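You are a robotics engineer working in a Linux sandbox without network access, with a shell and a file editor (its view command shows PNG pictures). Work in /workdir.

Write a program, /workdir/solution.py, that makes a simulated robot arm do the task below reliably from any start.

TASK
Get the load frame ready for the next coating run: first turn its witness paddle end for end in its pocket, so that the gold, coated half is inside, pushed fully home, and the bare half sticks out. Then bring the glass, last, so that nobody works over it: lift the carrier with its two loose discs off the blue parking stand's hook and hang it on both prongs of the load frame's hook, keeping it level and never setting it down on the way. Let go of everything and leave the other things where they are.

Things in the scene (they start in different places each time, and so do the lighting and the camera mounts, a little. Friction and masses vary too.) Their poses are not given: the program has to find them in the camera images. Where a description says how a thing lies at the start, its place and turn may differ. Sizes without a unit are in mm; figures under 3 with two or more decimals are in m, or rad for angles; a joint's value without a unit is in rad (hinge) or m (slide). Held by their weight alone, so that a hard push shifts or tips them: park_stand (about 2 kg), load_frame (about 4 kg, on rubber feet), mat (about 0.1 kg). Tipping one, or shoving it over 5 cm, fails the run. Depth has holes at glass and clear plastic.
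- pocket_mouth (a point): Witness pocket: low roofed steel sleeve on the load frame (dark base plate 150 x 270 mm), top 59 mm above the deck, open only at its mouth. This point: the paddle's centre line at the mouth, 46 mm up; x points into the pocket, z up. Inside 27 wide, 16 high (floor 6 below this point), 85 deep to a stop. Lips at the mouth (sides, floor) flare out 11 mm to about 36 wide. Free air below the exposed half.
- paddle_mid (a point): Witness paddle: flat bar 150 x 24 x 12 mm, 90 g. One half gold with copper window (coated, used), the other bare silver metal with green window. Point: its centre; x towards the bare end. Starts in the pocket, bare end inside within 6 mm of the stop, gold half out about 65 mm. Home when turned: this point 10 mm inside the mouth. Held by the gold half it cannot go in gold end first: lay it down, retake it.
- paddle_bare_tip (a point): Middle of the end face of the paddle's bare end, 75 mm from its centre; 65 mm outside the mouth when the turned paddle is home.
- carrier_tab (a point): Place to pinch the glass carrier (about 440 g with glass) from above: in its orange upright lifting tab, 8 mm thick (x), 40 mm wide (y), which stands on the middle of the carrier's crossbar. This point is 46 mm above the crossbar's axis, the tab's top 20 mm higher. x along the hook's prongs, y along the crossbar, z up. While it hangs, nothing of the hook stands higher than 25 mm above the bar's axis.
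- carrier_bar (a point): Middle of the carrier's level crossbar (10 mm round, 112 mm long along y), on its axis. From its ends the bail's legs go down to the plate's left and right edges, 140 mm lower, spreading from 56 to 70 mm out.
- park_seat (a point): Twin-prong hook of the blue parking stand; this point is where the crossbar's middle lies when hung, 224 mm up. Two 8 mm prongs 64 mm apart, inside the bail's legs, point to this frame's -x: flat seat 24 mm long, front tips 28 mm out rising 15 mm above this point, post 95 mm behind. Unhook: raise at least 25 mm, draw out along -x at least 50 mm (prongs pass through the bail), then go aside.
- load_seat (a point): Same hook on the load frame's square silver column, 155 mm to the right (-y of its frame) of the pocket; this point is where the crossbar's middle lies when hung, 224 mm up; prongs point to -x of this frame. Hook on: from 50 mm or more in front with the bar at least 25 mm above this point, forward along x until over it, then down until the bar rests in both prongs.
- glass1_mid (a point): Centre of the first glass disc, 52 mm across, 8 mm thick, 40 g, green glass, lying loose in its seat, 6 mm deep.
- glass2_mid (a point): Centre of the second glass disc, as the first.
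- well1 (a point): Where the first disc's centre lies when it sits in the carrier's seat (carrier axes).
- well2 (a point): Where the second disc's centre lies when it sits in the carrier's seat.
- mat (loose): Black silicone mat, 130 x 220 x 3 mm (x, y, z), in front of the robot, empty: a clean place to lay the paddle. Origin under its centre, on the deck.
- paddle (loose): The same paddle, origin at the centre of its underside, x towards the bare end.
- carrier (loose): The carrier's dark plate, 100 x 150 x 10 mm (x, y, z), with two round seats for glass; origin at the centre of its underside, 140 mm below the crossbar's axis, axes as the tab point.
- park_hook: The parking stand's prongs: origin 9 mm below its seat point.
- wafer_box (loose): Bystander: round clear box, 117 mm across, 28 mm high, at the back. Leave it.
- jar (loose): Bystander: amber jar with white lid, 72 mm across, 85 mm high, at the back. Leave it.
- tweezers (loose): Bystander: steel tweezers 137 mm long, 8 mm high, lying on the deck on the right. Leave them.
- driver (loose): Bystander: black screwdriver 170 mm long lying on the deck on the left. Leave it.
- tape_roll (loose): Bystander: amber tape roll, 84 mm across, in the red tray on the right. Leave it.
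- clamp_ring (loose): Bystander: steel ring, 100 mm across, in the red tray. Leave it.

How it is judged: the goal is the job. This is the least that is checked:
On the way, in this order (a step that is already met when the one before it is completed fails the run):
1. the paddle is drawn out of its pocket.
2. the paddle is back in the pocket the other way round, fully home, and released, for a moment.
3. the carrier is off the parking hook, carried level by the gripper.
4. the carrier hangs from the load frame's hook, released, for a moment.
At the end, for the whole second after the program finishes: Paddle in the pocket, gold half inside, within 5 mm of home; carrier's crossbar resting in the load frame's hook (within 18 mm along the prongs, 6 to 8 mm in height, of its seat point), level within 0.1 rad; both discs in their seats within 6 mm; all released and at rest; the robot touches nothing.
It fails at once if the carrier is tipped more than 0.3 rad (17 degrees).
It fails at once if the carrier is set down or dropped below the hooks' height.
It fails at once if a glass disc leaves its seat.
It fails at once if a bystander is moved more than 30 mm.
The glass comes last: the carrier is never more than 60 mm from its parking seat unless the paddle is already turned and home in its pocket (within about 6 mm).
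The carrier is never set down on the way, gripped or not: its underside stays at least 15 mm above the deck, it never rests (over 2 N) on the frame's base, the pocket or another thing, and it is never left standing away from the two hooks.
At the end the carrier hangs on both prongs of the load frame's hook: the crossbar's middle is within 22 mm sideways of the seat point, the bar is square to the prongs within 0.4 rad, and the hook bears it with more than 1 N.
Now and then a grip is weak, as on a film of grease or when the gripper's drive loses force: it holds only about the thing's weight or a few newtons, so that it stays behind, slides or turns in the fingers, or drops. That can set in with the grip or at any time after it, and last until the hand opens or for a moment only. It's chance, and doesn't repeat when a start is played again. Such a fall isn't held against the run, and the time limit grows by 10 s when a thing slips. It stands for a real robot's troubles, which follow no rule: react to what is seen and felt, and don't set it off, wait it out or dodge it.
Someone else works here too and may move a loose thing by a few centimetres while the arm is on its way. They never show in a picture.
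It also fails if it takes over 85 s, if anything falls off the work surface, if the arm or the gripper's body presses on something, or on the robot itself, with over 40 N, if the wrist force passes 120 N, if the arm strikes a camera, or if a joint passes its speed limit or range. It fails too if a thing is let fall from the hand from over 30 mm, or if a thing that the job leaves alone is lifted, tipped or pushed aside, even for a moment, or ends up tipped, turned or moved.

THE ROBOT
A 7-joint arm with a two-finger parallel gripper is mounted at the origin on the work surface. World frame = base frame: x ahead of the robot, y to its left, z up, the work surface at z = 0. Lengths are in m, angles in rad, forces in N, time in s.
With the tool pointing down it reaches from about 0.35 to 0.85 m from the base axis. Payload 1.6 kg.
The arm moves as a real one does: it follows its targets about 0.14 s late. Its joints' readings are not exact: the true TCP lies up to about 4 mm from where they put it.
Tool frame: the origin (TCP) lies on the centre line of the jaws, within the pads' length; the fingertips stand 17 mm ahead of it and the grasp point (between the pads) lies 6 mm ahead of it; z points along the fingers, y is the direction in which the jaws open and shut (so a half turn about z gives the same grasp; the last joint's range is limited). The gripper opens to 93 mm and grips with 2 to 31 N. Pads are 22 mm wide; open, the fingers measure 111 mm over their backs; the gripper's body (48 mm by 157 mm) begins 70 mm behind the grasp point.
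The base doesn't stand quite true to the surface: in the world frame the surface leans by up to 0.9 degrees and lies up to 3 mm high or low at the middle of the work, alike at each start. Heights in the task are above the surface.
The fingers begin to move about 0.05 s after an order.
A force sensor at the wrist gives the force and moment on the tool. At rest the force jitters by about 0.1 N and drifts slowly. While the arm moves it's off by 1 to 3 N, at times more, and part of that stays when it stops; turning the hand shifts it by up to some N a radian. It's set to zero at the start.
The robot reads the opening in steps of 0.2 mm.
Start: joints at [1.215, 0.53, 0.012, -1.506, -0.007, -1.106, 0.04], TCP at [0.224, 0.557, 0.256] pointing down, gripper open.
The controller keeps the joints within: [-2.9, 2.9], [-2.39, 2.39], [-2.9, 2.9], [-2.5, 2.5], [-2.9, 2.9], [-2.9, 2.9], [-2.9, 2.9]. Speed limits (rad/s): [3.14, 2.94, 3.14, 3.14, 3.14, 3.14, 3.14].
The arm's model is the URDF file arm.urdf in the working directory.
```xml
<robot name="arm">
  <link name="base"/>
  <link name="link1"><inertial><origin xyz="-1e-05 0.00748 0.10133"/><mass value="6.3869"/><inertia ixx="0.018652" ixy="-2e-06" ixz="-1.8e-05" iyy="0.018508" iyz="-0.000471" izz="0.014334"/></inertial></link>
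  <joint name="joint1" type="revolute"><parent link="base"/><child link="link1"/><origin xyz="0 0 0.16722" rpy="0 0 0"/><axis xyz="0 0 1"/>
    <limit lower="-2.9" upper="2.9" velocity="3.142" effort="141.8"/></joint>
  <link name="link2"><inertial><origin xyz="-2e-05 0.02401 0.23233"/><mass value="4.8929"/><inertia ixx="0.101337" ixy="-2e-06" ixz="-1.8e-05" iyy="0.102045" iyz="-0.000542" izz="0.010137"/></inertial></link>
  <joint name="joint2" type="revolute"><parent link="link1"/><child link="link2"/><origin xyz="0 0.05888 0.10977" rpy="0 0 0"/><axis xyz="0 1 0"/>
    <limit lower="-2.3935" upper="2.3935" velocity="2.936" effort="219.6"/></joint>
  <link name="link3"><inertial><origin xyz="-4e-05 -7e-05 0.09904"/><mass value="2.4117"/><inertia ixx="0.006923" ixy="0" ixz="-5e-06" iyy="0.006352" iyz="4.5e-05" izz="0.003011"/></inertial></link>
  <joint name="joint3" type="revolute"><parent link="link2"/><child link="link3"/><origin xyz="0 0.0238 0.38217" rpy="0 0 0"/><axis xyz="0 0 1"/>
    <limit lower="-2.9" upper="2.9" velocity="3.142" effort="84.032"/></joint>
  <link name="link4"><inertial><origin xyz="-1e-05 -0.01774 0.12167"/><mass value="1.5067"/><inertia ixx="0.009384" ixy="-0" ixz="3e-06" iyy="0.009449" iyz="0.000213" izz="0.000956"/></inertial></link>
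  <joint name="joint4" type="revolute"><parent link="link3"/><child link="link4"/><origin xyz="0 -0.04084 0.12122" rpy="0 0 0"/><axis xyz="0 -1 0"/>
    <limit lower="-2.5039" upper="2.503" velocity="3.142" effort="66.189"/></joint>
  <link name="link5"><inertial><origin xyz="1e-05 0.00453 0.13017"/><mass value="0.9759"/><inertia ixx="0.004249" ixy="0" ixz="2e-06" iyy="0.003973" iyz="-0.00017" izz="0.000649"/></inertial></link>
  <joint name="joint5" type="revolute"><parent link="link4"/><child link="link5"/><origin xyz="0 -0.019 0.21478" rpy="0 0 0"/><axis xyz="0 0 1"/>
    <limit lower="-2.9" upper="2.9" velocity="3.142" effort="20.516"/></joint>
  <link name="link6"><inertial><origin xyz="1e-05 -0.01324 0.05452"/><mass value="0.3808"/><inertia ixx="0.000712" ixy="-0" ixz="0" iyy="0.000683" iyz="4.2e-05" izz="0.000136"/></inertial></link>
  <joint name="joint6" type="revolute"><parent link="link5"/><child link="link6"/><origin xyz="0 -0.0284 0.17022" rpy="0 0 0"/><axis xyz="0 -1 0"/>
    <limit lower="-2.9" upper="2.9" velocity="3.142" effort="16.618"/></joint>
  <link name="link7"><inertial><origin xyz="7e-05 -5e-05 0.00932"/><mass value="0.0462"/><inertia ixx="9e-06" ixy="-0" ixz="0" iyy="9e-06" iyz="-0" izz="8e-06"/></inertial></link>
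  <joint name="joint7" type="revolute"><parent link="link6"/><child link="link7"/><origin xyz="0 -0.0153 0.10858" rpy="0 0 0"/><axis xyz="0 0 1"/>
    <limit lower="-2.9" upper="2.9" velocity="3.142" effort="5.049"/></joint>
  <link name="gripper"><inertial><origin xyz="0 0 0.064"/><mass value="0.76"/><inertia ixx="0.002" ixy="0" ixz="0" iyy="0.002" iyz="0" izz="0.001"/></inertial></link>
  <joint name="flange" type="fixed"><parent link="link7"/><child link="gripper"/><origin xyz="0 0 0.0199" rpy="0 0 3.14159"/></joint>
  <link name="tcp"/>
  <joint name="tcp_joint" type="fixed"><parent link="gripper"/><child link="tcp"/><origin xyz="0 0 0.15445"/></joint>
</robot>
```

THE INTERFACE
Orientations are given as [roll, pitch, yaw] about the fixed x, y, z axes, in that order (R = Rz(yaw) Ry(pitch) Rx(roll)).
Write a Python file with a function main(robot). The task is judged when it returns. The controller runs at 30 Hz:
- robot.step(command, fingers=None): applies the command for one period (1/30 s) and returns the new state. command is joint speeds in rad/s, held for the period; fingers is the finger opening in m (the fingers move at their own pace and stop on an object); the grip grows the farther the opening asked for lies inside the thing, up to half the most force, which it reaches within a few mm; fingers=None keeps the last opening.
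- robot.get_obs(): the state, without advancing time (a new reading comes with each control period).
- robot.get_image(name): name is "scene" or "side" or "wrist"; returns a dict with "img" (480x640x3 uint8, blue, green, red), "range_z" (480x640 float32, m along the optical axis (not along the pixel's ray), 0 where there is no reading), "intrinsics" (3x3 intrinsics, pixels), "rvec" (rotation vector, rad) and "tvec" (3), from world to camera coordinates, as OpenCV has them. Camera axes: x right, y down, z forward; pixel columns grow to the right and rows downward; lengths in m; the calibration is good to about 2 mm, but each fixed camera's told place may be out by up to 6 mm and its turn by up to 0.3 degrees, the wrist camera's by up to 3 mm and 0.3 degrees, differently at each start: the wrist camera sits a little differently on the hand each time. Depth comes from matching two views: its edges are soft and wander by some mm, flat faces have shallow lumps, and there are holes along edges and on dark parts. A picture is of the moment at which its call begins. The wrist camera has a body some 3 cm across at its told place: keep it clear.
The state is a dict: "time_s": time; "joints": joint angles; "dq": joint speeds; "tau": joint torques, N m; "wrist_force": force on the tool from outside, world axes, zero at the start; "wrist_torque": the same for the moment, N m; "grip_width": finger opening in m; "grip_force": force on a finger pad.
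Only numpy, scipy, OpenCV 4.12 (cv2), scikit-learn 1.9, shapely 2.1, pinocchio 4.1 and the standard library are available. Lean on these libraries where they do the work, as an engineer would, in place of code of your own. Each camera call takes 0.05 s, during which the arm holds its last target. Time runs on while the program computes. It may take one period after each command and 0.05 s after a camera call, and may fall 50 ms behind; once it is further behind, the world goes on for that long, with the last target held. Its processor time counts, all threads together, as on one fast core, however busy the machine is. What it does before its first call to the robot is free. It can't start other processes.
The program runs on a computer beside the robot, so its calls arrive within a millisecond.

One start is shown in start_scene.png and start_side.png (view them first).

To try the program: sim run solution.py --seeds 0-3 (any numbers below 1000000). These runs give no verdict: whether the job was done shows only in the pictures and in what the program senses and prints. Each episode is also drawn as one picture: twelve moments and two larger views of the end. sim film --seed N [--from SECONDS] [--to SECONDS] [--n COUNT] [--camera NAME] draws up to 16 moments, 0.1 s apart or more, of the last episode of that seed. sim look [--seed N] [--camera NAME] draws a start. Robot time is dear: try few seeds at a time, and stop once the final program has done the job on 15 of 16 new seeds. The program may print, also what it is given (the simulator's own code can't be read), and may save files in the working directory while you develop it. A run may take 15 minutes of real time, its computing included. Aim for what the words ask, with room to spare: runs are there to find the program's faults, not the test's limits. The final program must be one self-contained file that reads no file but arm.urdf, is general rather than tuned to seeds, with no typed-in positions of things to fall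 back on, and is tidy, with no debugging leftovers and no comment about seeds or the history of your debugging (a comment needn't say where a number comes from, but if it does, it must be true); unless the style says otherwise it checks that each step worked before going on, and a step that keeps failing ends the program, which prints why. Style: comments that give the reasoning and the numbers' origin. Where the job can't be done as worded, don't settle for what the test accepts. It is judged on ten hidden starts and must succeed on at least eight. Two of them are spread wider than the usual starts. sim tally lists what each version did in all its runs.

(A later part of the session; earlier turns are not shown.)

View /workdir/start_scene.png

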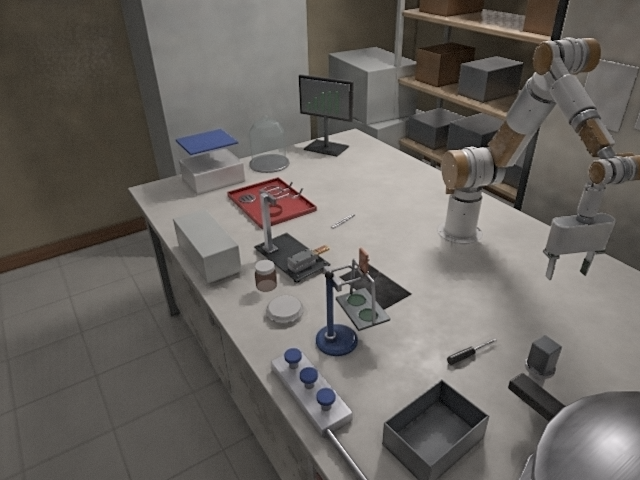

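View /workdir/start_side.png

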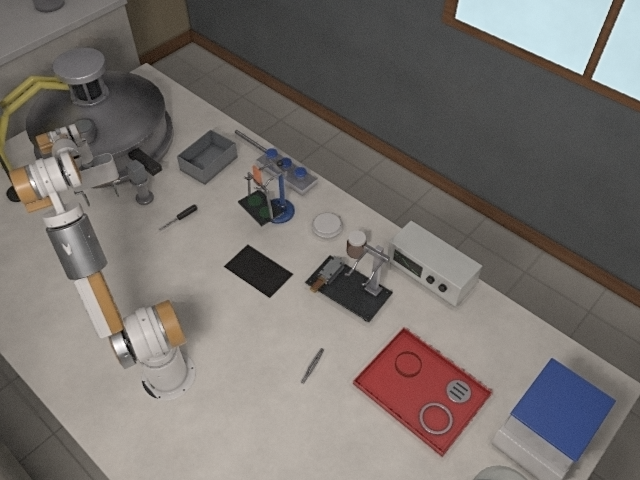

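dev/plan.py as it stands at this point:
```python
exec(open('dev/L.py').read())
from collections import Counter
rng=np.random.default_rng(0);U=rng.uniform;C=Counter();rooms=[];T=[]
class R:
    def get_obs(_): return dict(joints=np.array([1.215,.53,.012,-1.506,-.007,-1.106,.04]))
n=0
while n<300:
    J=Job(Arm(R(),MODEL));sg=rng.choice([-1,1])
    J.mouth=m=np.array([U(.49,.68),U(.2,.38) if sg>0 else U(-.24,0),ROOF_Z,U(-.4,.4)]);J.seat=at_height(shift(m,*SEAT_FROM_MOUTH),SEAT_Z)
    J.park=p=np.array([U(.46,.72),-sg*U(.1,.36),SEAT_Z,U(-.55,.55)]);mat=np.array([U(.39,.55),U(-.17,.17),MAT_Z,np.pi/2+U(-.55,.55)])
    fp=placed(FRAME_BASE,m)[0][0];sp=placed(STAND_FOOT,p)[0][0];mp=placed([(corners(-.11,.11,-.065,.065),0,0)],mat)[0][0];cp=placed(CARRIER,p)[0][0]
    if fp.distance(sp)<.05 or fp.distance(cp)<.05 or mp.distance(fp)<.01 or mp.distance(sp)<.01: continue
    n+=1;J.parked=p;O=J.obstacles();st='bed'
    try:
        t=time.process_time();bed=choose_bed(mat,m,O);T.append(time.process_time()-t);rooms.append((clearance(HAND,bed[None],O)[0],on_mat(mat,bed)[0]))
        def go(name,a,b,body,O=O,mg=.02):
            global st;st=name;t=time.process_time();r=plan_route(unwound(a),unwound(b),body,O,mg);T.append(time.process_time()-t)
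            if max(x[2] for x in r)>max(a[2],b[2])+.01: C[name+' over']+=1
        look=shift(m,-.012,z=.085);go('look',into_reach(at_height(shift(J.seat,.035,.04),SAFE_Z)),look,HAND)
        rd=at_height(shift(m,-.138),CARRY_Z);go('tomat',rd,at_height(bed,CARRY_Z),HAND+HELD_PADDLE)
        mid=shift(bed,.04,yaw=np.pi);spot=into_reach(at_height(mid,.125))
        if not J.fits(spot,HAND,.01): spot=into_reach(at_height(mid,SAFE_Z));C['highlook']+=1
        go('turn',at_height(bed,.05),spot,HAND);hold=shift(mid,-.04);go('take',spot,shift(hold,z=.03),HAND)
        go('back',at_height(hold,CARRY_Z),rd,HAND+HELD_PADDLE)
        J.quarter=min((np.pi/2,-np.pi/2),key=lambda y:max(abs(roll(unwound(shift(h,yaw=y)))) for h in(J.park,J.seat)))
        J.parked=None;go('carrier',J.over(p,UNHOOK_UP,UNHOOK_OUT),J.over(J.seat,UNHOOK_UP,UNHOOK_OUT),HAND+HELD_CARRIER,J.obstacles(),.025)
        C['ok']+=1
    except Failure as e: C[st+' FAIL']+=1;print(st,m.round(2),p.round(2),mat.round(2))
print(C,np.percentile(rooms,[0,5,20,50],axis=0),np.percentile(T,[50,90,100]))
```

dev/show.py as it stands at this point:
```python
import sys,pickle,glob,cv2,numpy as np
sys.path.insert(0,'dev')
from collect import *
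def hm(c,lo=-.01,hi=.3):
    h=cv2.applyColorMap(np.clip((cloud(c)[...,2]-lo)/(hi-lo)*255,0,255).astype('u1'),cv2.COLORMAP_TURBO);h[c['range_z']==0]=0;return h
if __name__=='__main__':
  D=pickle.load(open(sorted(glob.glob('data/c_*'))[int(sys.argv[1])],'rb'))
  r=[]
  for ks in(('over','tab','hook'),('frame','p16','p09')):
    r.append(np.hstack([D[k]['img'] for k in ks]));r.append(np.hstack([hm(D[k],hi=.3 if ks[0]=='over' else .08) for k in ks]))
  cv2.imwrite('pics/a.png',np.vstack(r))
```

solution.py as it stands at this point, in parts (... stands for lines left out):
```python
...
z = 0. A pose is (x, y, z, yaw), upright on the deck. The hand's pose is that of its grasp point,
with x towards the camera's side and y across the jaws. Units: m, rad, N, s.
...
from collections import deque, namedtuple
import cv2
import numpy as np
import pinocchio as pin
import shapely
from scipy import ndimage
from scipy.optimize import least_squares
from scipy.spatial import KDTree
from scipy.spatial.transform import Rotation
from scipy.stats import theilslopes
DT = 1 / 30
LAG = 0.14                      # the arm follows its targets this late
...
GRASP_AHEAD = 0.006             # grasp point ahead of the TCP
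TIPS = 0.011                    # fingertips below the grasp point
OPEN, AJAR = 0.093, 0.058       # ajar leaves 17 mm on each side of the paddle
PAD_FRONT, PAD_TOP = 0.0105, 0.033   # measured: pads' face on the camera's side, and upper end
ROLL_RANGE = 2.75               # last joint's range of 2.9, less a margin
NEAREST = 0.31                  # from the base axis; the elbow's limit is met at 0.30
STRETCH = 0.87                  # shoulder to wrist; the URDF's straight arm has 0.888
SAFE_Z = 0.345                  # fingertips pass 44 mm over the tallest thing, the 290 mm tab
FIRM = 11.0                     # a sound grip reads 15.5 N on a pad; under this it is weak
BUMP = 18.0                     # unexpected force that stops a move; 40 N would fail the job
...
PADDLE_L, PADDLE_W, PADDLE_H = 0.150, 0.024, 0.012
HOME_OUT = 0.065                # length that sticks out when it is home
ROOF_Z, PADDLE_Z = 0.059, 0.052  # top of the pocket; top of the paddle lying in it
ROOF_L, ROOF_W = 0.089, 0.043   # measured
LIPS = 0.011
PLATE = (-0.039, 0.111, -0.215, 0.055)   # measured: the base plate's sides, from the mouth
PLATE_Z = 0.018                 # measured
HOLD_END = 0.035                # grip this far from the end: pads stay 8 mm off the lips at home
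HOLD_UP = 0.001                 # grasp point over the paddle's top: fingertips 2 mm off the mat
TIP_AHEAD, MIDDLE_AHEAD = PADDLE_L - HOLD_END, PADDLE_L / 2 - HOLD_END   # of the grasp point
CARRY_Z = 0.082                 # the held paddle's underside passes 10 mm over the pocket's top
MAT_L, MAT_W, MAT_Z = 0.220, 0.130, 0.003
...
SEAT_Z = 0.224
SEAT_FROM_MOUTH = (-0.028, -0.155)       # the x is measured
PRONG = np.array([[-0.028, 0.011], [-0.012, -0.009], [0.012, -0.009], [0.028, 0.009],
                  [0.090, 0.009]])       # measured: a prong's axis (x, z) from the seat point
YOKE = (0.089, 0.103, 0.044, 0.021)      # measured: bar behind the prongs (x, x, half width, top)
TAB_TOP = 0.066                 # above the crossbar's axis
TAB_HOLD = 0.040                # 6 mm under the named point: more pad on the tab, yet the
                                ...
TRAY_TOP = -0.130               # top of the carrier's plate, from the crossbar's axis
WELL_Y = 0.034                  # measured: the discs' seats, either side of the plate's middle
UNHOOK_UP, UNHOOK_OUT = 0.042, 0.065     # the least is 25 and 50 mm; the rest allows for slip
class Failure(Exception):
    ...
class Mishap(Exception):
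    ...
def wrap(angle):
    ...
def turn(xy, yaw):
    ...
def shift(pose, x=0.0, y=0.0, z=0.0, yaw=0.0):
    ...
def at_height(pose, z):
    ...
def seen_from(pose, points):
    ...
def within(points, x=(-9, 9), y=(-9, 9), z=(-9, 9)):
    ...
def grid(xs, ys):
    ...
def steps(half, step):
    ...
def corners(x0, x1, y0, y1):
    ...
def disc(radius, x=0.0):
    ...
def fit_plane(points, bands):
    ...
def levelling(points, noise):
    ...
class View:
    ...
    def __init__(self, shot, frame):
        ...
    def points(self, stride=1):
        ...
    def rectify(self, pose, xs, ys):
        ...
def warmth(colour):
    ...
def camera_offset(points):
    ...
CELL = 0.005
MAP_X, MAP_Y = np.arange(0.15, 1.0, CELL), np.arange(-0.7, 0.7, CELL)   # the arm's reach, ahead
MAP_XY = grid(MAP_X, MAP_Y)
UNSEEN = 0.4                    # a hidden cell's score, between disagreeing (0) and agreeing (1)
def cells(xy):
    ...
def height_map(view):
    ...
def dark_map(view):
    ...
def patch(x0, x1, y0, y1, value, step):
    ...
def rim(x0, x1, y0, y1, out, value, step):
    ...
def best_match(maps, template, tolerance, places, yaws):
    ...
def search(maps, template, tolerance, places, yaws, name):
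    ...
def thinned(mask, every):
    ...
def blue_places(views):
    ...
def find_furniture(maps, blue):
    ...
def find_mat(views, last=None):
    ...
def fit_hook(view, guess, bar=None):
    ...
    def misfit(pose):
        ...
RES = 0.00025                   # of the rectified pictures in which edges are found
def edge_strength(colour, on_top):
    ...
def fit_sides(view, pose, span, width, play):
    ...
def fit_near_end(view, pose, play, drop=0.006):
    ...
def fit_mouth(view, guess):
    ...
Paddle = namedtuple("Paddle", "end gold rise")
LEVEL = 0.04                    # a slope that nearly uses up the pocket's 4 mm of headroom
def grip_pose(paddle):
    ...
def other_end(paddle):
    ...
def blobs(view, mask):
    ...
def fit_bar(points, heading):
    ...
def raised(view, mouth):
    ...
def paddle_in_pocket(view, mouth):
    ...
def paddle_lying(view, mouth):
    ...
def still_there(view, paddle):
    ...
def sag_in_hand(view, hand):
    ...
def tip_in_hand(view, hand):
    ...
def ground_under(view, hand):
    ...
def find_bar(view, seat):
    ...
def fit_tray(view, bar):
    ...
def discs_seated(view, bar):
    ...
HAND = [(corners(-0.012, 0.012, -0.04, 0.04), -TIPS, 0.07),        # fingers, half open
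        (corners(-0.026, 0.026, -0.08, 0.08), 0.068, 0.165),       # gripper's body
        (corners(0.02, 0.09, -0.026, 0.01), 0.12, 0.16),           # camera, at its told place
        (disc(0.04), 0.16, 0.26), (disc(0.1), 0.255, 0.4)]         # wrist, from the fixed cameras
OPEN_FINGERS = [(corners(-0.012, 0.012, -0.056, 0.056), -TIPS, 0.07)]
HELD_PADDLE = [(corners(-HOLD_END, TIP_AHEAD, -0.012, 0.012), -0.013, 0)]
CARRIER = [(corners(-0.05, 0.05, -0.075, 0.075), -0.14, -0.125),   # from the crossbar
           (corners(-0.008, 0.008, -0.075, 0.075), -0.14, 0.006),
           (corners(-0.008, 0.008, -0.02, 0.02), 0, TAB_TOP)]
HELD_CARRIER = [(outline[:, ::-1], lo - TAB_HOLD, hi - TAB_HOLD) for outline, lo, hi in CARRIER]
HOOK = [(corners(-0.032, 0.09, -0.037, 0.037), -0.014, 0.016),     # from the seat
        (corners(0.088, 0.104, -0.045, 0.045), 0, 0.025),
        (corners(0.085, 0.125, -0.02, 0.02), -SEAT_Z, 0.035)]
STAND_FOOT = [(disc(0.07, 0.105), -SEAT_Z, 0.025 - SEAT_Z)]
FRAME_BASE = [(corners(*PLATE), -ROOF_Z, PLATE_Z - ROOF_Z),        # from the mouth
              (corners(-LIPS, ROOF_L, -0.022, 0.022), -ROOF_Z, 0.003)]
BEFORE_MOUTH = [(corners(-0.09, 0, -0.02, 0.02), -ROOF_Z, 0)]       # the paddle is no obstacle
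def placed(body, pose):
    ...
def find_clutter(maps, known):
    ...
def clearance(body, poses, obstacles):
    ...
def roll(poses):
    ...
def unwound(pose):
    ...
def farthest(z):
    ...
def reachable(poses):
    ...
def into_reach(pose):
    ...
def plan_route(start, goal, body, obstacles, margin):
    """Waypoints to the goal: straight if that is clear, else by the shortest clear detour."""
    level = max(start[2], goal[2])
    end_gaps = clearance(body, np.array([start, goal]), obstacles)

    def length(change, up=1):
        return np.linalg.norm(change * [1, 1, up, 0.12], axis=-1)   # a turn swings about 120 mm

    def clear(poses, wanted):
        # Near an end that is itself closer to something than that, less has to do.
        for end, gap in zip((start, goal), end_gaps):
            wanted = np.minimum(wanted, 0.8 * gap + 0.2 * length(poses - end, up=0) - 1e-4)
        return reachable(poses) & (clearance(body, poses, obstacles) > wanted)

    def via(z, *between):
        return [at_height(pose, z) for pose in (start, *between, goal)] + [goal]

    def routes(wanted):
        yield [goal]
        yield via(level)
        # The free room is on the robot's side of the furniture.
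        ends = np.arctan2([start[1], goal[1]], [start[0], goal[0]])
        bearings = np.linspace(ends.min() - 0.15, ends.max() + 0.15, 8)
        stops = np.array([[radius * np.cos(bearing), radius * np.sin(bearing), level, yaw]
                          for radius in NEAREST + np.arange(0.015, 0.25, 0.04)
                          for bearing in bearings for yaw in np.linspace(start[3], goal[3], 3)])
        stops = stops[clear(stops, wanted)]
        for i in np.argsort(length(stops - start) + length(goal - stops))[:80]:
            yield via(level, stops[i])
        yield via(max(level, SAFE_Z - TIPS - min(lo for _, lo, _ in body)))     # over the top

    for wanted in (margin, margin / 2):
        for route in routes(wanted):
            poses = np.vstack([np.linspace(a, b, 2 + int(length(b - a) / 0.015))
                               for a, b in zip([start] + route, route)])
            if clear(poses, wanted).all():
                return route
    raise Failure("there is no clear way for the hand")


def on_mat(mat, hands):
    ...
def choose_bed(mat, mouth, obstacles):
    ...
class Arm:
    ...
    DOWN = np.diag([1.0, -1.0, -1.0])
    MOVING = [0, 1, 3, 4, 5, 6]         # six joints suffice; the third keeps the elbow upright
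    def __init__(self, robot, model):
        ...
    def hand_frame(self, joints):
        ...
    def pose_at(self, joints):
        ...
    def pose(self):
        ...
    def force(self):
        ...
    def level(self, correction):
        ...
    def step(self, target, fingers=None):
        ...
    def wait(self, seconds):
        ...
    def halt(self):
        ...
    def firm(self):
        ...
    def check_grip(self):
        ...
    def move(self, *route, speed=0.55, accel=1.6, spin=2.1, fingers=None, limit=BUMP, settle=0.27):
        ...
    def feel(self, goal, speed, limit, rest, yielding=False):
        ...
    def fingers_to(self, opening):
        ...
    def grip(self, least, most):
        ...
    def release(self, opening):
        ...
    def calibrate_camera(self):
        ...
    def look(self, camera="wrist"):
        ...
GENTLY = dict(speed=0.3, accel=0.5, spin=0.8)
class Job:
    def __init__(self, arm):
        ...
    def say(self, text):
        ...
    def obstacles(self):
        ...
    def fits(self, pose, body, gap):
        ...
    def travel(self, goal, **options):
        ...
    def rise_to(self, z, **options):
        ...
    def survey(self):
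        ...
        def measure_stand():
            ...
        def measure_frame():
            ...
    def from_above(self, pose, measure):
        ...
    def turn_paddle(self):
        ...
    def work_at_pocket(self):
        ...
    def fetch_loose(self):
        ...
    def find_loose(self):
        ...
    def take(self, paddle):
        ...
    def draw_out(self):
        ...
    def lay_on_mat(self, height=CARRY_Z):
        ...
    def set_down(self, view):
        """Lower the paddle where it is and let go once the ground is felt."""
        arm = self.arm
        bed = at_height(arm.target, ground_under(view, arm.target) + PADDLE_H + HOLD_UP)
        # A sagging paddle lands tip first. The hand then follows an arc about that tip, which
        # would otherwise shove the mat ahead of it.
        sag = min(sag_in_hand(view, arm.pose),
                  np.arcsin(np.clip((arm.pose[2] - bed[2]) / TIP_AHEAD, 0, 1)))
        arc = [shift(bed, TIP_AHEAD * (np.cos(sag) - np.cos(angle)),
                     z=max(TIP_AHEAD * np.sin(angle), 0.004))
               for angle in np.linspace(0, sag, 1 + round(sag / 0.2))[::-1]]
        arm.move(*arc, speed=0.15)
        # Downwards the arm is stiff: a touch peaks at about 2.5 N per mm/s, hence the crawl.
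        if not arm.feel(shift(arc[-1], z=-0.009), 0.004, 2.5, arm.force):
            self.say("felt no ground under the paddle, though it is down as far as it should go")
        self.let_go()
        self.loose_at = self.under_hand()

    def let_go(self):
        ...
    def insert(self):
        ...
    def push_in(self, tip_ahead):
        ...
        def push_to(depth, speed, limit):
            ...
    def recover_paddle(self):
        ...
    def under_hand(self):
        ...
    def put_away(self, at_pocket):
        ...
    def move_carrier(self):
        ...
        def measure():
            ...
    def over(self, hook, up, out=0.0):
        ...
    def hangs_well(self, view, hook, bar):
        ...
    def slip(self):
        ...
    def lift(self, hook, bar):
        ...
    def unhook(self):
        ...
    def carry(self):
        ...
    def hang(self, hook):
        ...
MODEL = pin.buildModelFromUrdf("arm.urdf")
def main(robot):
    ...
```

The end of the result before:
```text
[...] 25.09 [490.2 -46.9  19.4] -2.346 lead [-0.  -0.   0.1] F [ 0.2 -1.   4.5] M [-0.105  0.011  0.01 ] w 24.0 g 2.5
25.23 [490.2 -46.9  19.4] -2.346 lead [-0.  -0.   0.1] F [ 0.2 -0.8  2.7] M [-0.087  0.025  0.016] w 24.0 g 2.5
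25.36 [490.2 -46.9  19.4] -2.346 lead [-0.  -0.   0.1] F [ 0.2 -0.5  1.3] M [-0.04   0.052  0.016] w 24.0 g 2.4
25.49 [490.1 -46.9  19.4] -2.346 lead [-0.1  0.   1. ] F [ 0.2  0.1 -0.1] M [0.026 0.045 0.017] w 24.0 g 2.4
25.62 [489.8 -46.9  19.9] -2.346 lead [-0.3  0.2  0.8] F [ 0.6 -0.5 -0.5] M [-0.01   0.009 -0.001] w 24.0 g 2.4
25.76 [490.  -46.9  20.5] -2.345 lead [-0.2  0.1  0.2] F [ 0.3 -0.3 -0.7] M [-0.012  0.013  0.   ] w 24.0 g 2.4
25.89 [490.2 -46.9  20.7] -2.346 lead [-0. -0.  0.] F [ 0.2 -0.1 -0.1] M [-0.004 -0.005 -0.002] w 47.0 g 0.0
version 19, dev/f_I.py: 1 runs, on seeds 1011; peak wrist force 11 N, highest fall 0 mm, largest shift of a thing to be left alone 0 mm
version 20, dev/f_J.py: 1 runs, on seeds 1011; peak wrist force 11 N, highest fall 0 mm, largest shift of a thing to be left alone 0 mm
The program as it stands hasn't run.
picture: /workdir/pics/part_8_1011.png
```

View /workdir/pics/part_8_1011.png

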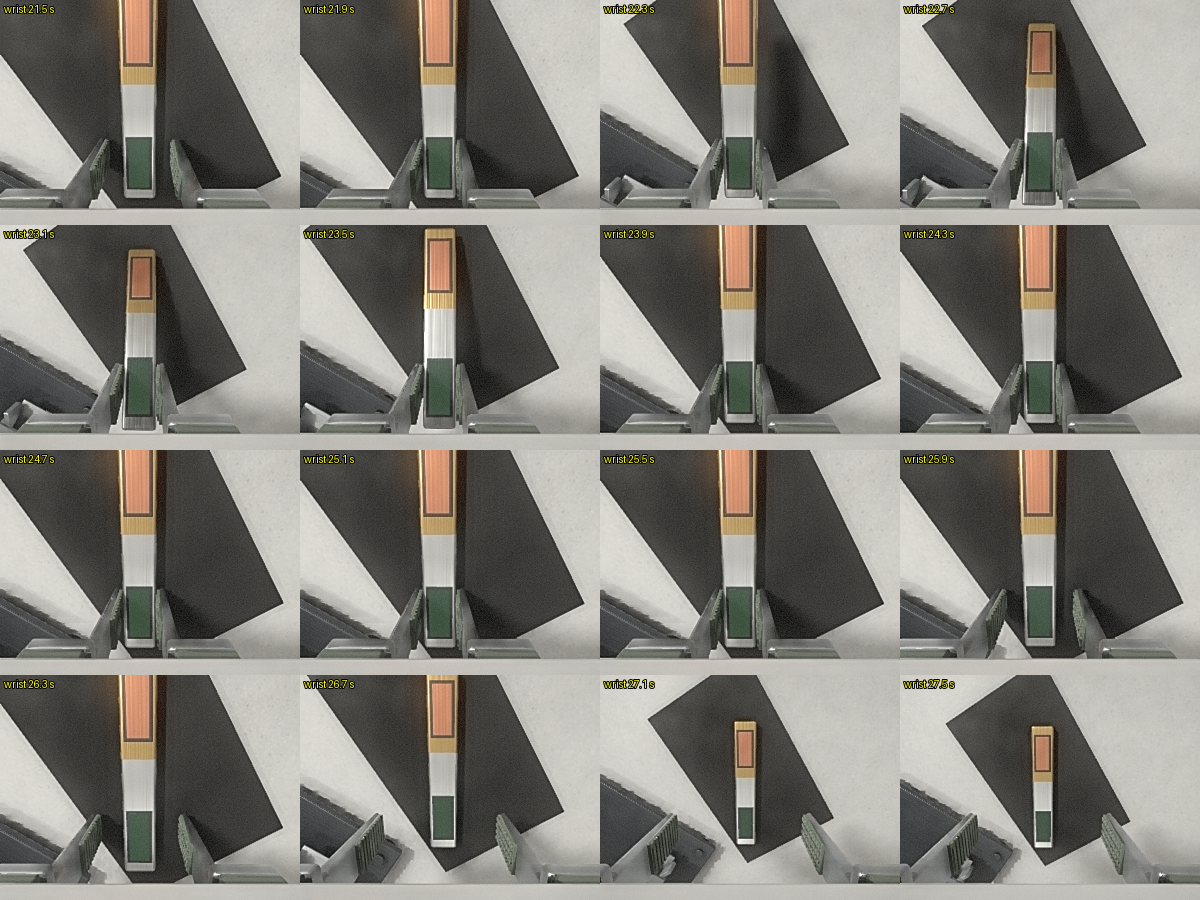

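```bash
cd /workdir; python3 - <<'E'
exec(open('dev/ed.py').read())
rep('''        arc = [shift(bed, TIP''','''        if not self.fits(shift(bed, TIP_AHEAD * (np.cos(sag) - 1)), HAND, 0.003):
            sag = 0.0                   # no room behind the hand
        arc = [shift(bed, TIP''')
rep("arm.move(*arc, speed=0.15)","arm.move(*arc, speed=0.15, accel=0.8)")
between("    def routes(wanted):","    raise Failure(\"there is no clear way",'''    def shortest_first(stops):
        return stops[np.argsort(length(stops - start) + length(goal - stops))]

    def low_routes(wanted):
        yield [goal]
        yield via(level)
        # The free room is on the robot's side of the furniture.
        ends = np.arctan2([start[1], goal[1]], [start[0], goal[0]])
        bearings = np.linspace(ends.min() - 0.15, ends.max() + 0.15, 8)
        stops = np.array([[radius * np.cos(bearing), radius * np.sin(bearing), level, yaw]
                          for radius in NEAREST + np.arange(0.015, 0.25, 0.04)
                          for bearing in bearings for yaw in np.linspace(start[3], goal[3], 3)])
        for stop in shortest_first(stops[clear(stops, wanted)])[:40]:
            yield via(level, stop)
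        # Failing that, in towards the robot, round, and out again.
        for radius in NEAREST + np.array([0.1, 0.06, 0.02]):
            first, last = (np.r_[p[:2] * min(1, radius / np.hypot(*p[:2])), p[2:]]
                           for p in (start, goal))
            middle = (first + last) / 2
            middle[:2] *= radius / np.hypot(*middle[:2])
            for yaw in (middle[3], start[3], goal[3]):
                yield via(level, first, np.r_[middle[:3], yaw], last)

    def high_routes(_):
        yield via(max(level, SAFE_Z - TIPS - min(lo for _, lo, _ in body)))

    # A grip may fail at any time, so a closer way near the deck beats one over the top.
    for routes in (low_routes, high_routes):
        for wanted in (margin, 0.6 * margin):
            for route in routes(wanted):
                poses = np.vstack([np.linspace(a, b, 2 + int(length(b - a) / 0.015))
                                   for a, b in zip([start] + route, route)])
                if clear(poses, wanted).all():
                    return route
''')
rep('''    def shortest_first(stops):
        return stops[np.argsort(length(stops - start) + length(goal - stops))]

''','')
rep('''        for stop in shortest_first(stops[clear(stops, wanted)])[:40]:
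            yield via(level, stop)
''','''        stops = stops[clear(stops, wanted)]
        for i in np.argsort(length(stops - start) + length(goal - stops))[:60]:
            yield via(level, stops[i])
''')
save()
t=open('dev/plan.py').read().replace("            if max(x[2]","            C['legs%d'%len(r)]+=1\n            if max(x[2]");open('dev/plan.py','w').write(t)
E
python3 dev/plan.py; awk 'length>100{print FILENAME": "FNR}' solution.py; sim run solution.py --seeds 2000-2005 | grep -v "drawn,"; sim tally | tail -1
```

```text
Counter({'legs1': 833, 'legs4': 644, 'legs3': 308, 'ok': 300, 'legs6': 15, 'tomat over': 4, 'back over': 2}) [[ 0.0163 -0.067 ]
 [ 0.0313 -0.021 ]
 [ 0.0415  0.0171]
 [ 0.06    0.0171]] [0.0144 0.2033 1.4099]
seed 2000: ran (49.66 s, 0.17 s of it while the program computed)
  peaks (forces smoothed over 0.04 s; joint_speed as a share of its limit): {'wrist_N': 9.49, 'joint_speed': 0.67}
  printed:
     10.6 s  paddle drawn out
     16.6 s  paddle laid on the mat
     32.4 s  paddle turned and home, 62.7 mm showing
     43.3 s  carrier brought to the load hook
     48.4 s  carrier hangs [ 2.9 -1.7  0.2] mm from the load seat, tilted 0.007 rad
     48.4 s  done
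seed 2001: ran (50.04 s, 0.06 s of it while the program computed)
  peaks (forces smoothed over 0.04 s; joint_speed as a share of its limit): {'wrist_N': 10.75, 'joint_speed': 0.67}
  printed:
     10.7 s  paddle drawn out
     16.0 s  paddle laid on the mat
     32.4 s  paddle turned and home, 63.1 mm showing
     43.4 s  carrier brought to the load hook
     48.7 s  carrier hangs [ 2.  -2.4 -0.1] mm from the load seat, tilted 0.005 rad
     48.7 s  done
seed 2002: ran (50.19 s, 0.28 s of it while the program computed)
  peaks (forces smoothed over 0.04 s; joint_speed as a share of its limit): {'wrist_N': 10.67, 'joint_speed': 0.67}
  printed:
     10.4 s  paddle drawn out
     16.4 s  paddle laid on the mat
     32.0 s  paddle turned and home, 64.0 mm showing
     43.7 s  carrier brought to the load hook
     48.8 s  carrier hangs [ 1.3 -2.8 -0.3] mm from the load seat, tilted 0.004 rad
     48.8 s  done
seed 2003: ran (73.78 s, 0.12 s of it while the program computed)
  peaks (forces smoothed over 0.04 s; joint_speed as a share of its limit): {'wrist_N': 9.52, 'joint_speed': 0.68}
  printed:
      9.3 s  the grip has gone weak; trying again
     14.2 s  the grip has gone weak; trying again
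     20.6 s  paddle drawn out
     26.5 s  paddle laid on the mat
     36.4 s  the paddle has turned in the fingers; trying again
     42.0 s  paddle laid on the mat
     55.5 s  paddle turned and home, 63.1 mm showing
     67.1 s  carrier brought to the load hook
     72.4 s  carrier hangs [ 2.6 -2.5 -0. ] mm from the load seat, tilted 0.003 rad
     72.4 s  done
seed 2004: ran (50.73 s, 0.12 s of it while the program computed)
  peaks (forces smoothed over 0.04 s; joint_speed as a share of its limit): {'wrist_N': 8.85, 'joint_speed': 0.68}
  printed:
     10.8 s  paddle drawn out
     16.4 s  paddle laid on the mat
     32.9 s  paddle turned and home, 63.2 mm showing
     44.2 s  carrier brought to the load hook
     49.4 s  carrier hangs [ 2.4 -2.6 -0.3] mm from the load seat, tilted 0.004 rad
     49.4 s  done
seed 2005: ran (51.93 s, 0.17 s of it while the program computed)
  peaks (forces smoothed over 0.04 s; joint_speed as a share of its limit): {'wrist_N': 12.61, 'joint_speed': 0.67}
  printed:
     12.4 s  paddle drawn out
     18.4 s  paddle laid on the mat
     34.6 s  paddle turned and home, 62.7 mm showing
     45.4 s  carrier brought to the load hook
     50.6 s  carrier hangs [ 3.3 -1.6  0.2] mm from the load seat, tilted 0.005 rad
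     50.6 s  done
6 run
version 21, solution.py as it stands: 6 runs, on seeds 2000-2005; peak wrist force 13 N, highest fall 1 mm, largest shift of a thing to be left alone 0 mm
```

```bash
cd /workdir; sim run solution.py --seeds 2006-2010 | grep -v "drawn,"; sim tally | tail -1; sim run solution.py --seeds 2011-2015 | grep -v "drawn,"; sim tally | tail -1; python3 - <<'E'
import cv2,glob,numpy as np,os
ims=[]
for s in range(2000,2016):
    f=max(glob.glob('pics/film_*_%d.png'%s),key=os.path.getmtime);im=cv2.imread(f)[675:,:600].copy();cv2.putText(im,str(s),(480,30),0,1,(0,0,255),2);ims.append(cv2.resize(im,None,fx=.8,fy=.8,interpolation=cv2.INTER_AREA))
cv2.imwrite('pics/a.png',np.vstack([np.hstack(ims[i:i+4]) for i in range(0,16,4)]))
E
```

View /workdir/pics/a.png

```text
seed 2006: ran (52.5 s, 0.15 s of it while the program computed)
  peaks (forces smoothed over 0.04 s; joint_speed as a share of its limit): {'wrist_N': 9.41, 'joint_speed': 0.68}
  printed:
     12.4 s  paddle drawn out
     18.3 s  paddle laid on the mat
     35.0 s  paddle turned and home, 63.5 mm showing
     46.0 s  carrier brought to the load hook
     51.2 s  carrier hangs [ 2.4 -1.8 -0.7] mm from the load seat, tilted 0.004 rad
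     51.2 s  done
seed 2007: ran (49.47 s, 0.15 s of it while the program computed)
  peaks (forces smoothed over 0.04 s; joint_speed as a share of its limit): {'wrist_N': 8.94, 'joint_speed': 0.66}
  printed:
     10.8 s  paddle drawn out
     16.6 s  paddle laid on the mat
     32.6 s  paddle turned and home, 63.4 mm showing
     43.0 s  carrier brought to the load hook
     48.2 s  carrier hangs [ 2.7  1.7 -0.8] mm from the load seat, tilted 0.005 rad
     48.2 s  done
seed 2008: ran (66.11 s, 0.46 s of it while the program computed)
  peaks (forces smoothed over 0.04 s; joint_speed as a share of its limit): {'wrist_N': 12.1, 'joint_speed': 0.68}
  printed:
      9.2 s  the grip has gone weak; trying again
     15.6 s  the paddle has turned in the fingers; trying again
     22.2 s  paddle laid on the mat
     28.7 s  the grip has gone weak; trying again
     32.0 s  paddle set down on the spot
     46.4 s  paddle turned and home, 62.7 mm showing
     59.4 s  carrier brought to the load hook
     64.8 s  carrier hangs [ 2.9 -1.8  0.2] mm from the load seat, tilted 0.007 rad
     64.8 s  done
seed 2009: ran (53.39 s, 0.38 s of it while the program computed)
  peaks (forces smoothed over 0.04 s; joint_speed as a share of its limit): {'wrist_N': 9.47, 'joint_speed': 0.68}
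  printed:
     12.4 s  paddle drawn out
     19.2 s  paddle laid on the mat
     36.1 s  paddle turned and home, 63.9 mm showing
     46.9 s  carrier brought to the load hook
     52.1 s  carrier hangs [ 1.8 -3.1 -0.2] mm from the load seat, tilted 0.011 rad
     52.1 s  done
seed 2010: ran (50.41 s, 0.23 s of it while the program computed)
  peaks (forces smoothed over 0.04 s; joint_speed as a share of its limit): {'wrist_N': 11.6, 'joint_speed': 0.66}
  printed:
     12.0 s  paddle drawn out
     17.6 s  paddle laid on the mat
     34.0 s  paddle turned and home, 63.0 mm showing
     44.1 s  carrier brought to the load hook
     49.0 s  carrier hangs [ 2.8 -1.2 -0.1] mm from the load seat, tilted 0.005 rad
     49.0 s  done
5 run
version 21, solution.py as it stands: 11 runs, on seeds 2000-2010; peak wrist force 13 N, highest fall 1 mm, largest shift of a thing to be left alone 0 mm
seed 2011: ran (49.18 s, 0.23 s of it while the program computed)
  peaks (forces smoothed over 0.04 s; joint_speed as a share of its limit): {'wrist_N': 11.07, 'joint_speed': 0.66}
  printed:
     10.3 s  paddle drawn out
     15.7 s  paddle laid on the mat
     31.9 s  paddle turned and home, 63.6 mm showing
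     42.7 s  carrier brought to the load hook
     47.8 s  carrier hangs [ 2.5 -1.  -0.8] mm from the load seat, tilted 0.008 rad
     47.8 s  done
seed 2012: ran (76.2 s, 0.12 s of it while the program computed)
  peaks (forces smoothed over 0.04 s; joint_speed as a share of its limit): {'wrist_N': 12.59, 'joint_speed': 0.67}
  printed:
     12.3 s  paddle drawn out
     18.4 s  paddle laid on the mat
     27.5 s  the paddle has turned in the fingers; trying again
     33.3 s  paddle laid on the mat
     39.8 s  the paddle has turned in the fingers; trying again
     45.7 s  paddle laid on the mat
     59.0 s  paddle turned and home, 64.3 mm showing
     69.7 s  carrier brought to the load hook
     74.9 s  carrier hangs [ 3.1 -1.6 -0.3] mm from the load seat, tilted 0.001 rad
     74.9 s  done
seed 2013: ran (51.84 s, 0.42 s of it while the program computed)
  peaks (forces smoothed over 0.04 s; joint_speed as a share of its limit): {'wrist_N': 9.56, 'joint_speed': 0.67}
  printed:
     11.0 s  paddle drawn out
     16.6 s  paddle laid on the mat
     33.4 s  paddle turned and home, 62.7 mm showing
     45.2 s  carrier brought to the load hook
     50.5 s  carrier hangs [ 3.2 -2.1 -0.1] mm from the load seat, tilted 0.008 rad
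     50.5 s  done
seed 2014: ran (51.95 s, 0.27 s of it while the program computed)
  peaks (forces smoothed over 0.04 s; joint_speed as a share of its limit): {'wrist_N': 8.46, 'joint_speed': 0.67}
  printed:
     12.4 s  paddle drawn out
     18.8 s  paddle laid on the mat
     34.4 s  paddle turned and home, 63.0 mm showing
     45.3 s  carrier brought to the load hook
     50.6 s  carrier hangs [2.4 1.  0.3] mm from the load seat, tilted 0.004 rad
     50.6 s  done
seed 2015: ran (58.08 s, 0.14 s of it while the program computed)
  peaks (forces smoothed over 0.04 s; joint_speed as a share of its limit): {'wrist_N': 11.25, 'joint_speed': 0.68}
  printed:
     10.6 s  paddle drawn out
     16.3 s  paddle laid on the mat
     22.8 s  the grip has gone weak; trying again
     26.3 s  paddle set down on the spot
     40.0 s  paddle turned and home, 63.6 mm showing
     51.4 s  carrier brought to the load hook
     56.8 s  carrier hangs [ 2.2 -3.  -0.3] mm from the load seat, tilted 0.005 rad
     56.8 s  done
5 run
version 21, solution.py as it stands: 16 runs, on seeds 2000-2015; peak wrist force 13 N, highest fall 1 mm, largest shift of a thing to be left alone 0 mm
```

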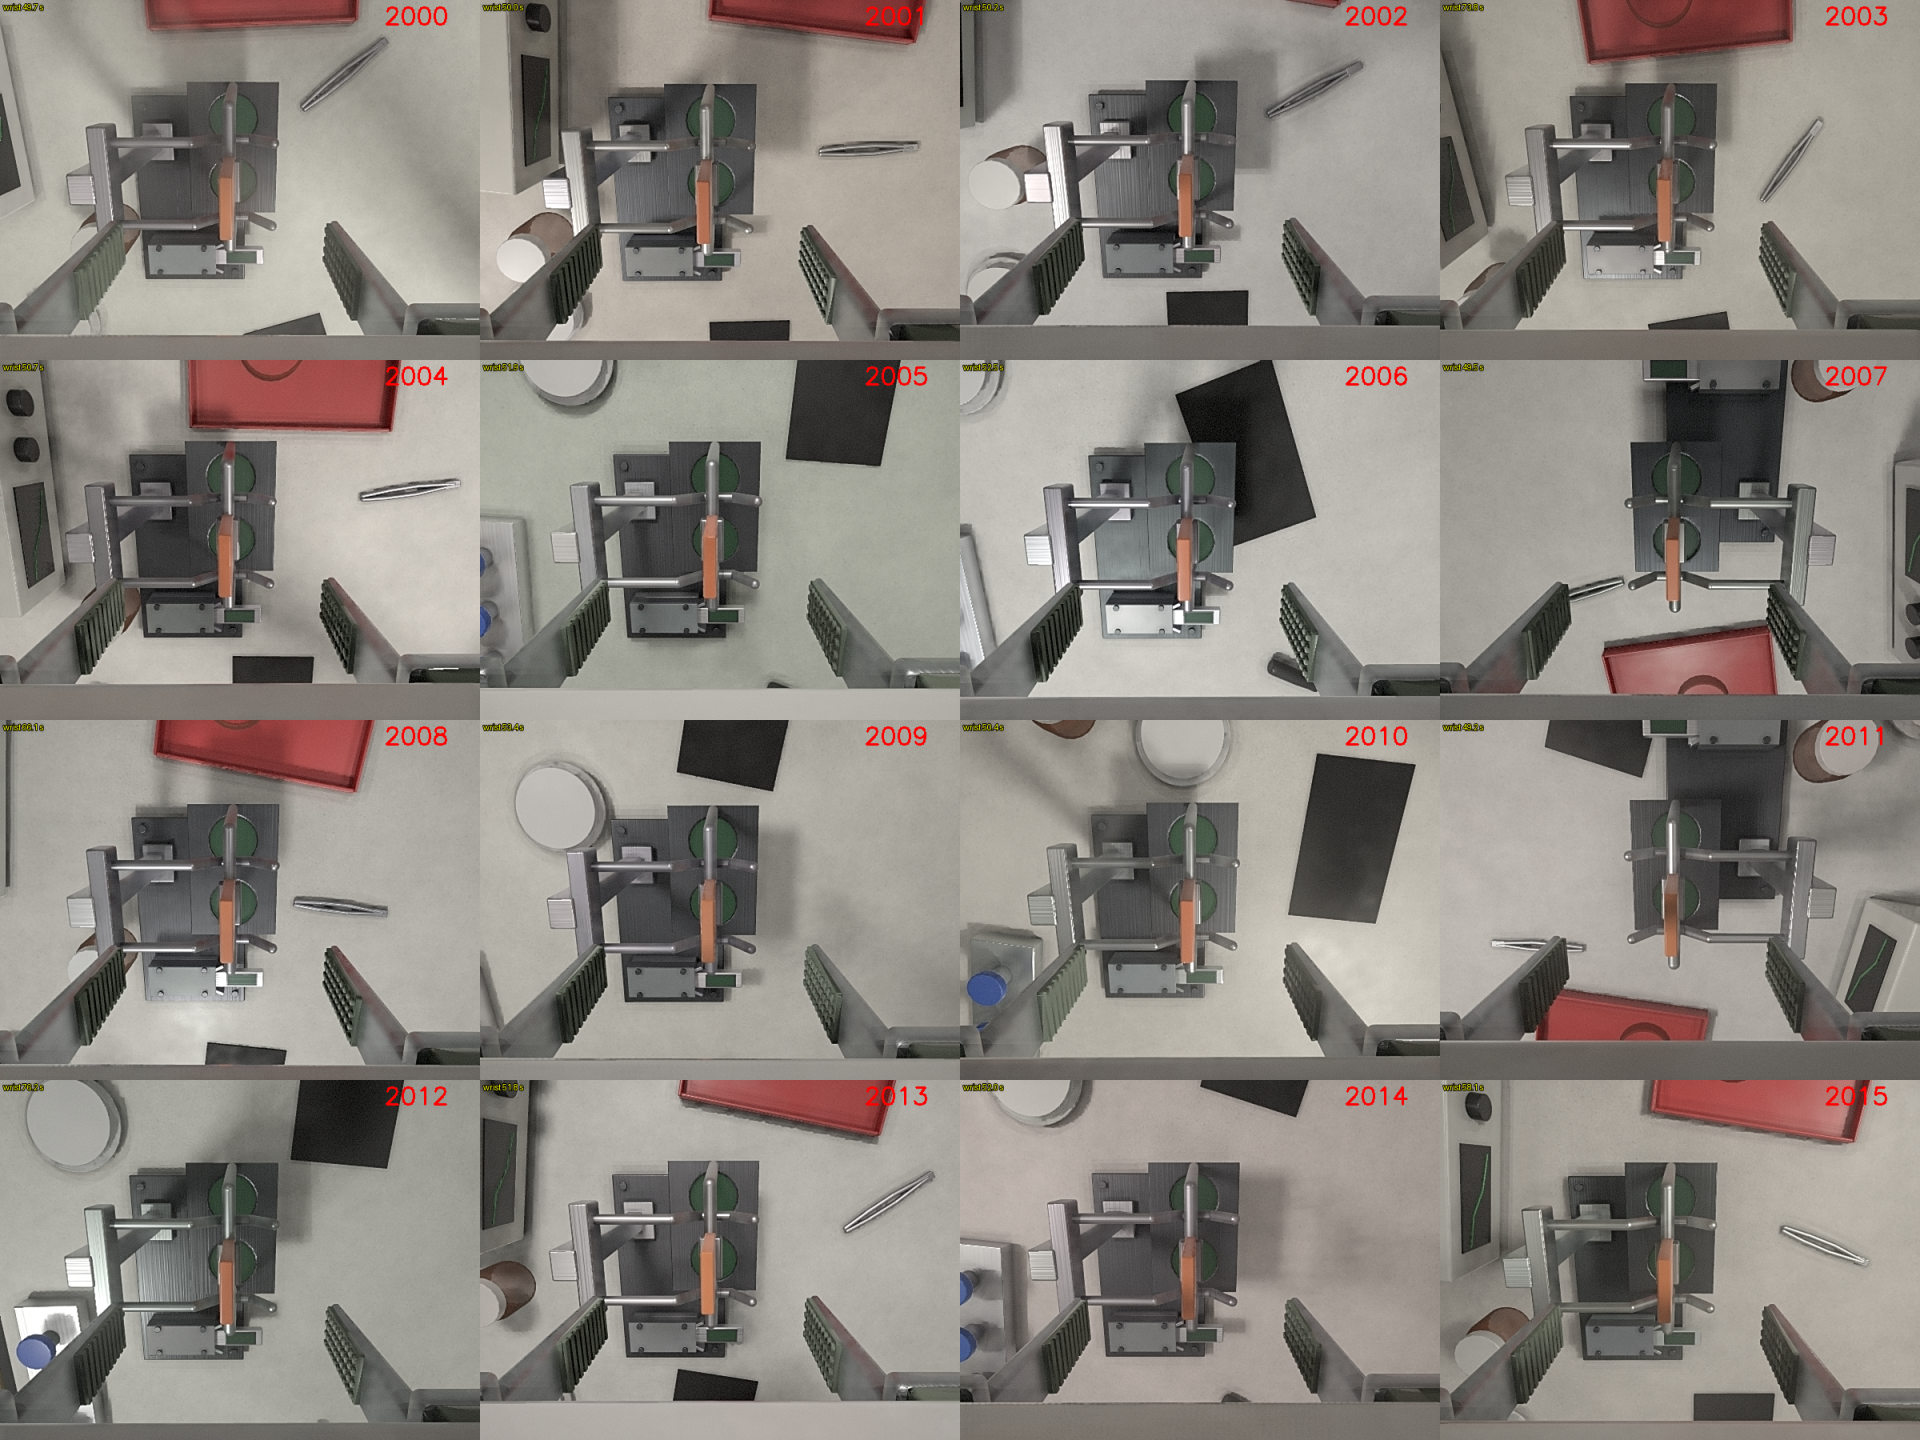

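```bash
cd /workdir && ls -l solution.py && sim tally | tail -30
```

```text
-rw-r--r-- 1 agent agent 65286 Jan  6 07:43 solution.py
versions 1-9: 33 runs
version 10, dev/f_B.py: 1 runs, on seeds 105; peak wrist force 8 N, highest fall 47 mm, largest shift of a thing to be left alone 0 mm
version 11, dev/f_C.py: 1 runs, on seeds 106; peak wrist force 8 N, highest fall 33 mm, largest shift of a thing to be left alone 0 mm
version 12, dev/f_D.py: 1 runs, on seeds 107; peak wrist force 11 N, highest fall 0 mm, largest shift of a thing to be left alone 0 mm
version 13, dev/f_E.py: 1 runs, on seeds 108; peak wrist force 13 N, highest fall 27 mm, largest shift of a thing to be left alone 0 mm
version 14, dev/f_F.py: 1 runs, on seeds 109; peak wrist force 9 N, highest fall 1 mm, largest shift of a thing to be left alone 0 mm
version 15, dev/f_G.py: 1 runs, on seeds 110; peak wrist force 12 N, highest fall 1 mm, largest shift of a thing to be left alone 0 mm
version 16, dev/f_H.py: 1 runs, on seeds 111; peak wrist force 11 N, highest fall 1 mm, largest shift of a thing to be left alone 0 mm
version 17, dev/f_G.py: 1 runs, on seeds 112; peak wrist force 10 N, highest fall 1 mm, largest shift of a thing to be left alone 0 mm
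version 18, solution.py: 16 runs, on seeds 1000-1015; peak wrist force 14 N, highest fall 5 mm, largest shift of a thing to be left alone 16 mm
version 19, dev/f_I.py: 1 runs, on seeds 1011; peak wrist force 11 N, highest fall 0 mm, largest shift of a thing to be left alone 0 mm
version 20, dev/f_J.py: 1 runs, on seeds 1011; peak wrist force 11 N, highest fall 0 mm, largest shift of a thing to be left alone 0 mm
version 21, solution.py as it stands: 16 runs, on seeds 2000-2015; peak wrist force 13 N, highest fall 1 mm, largest shift of a thing to be left alone 0 mm
```

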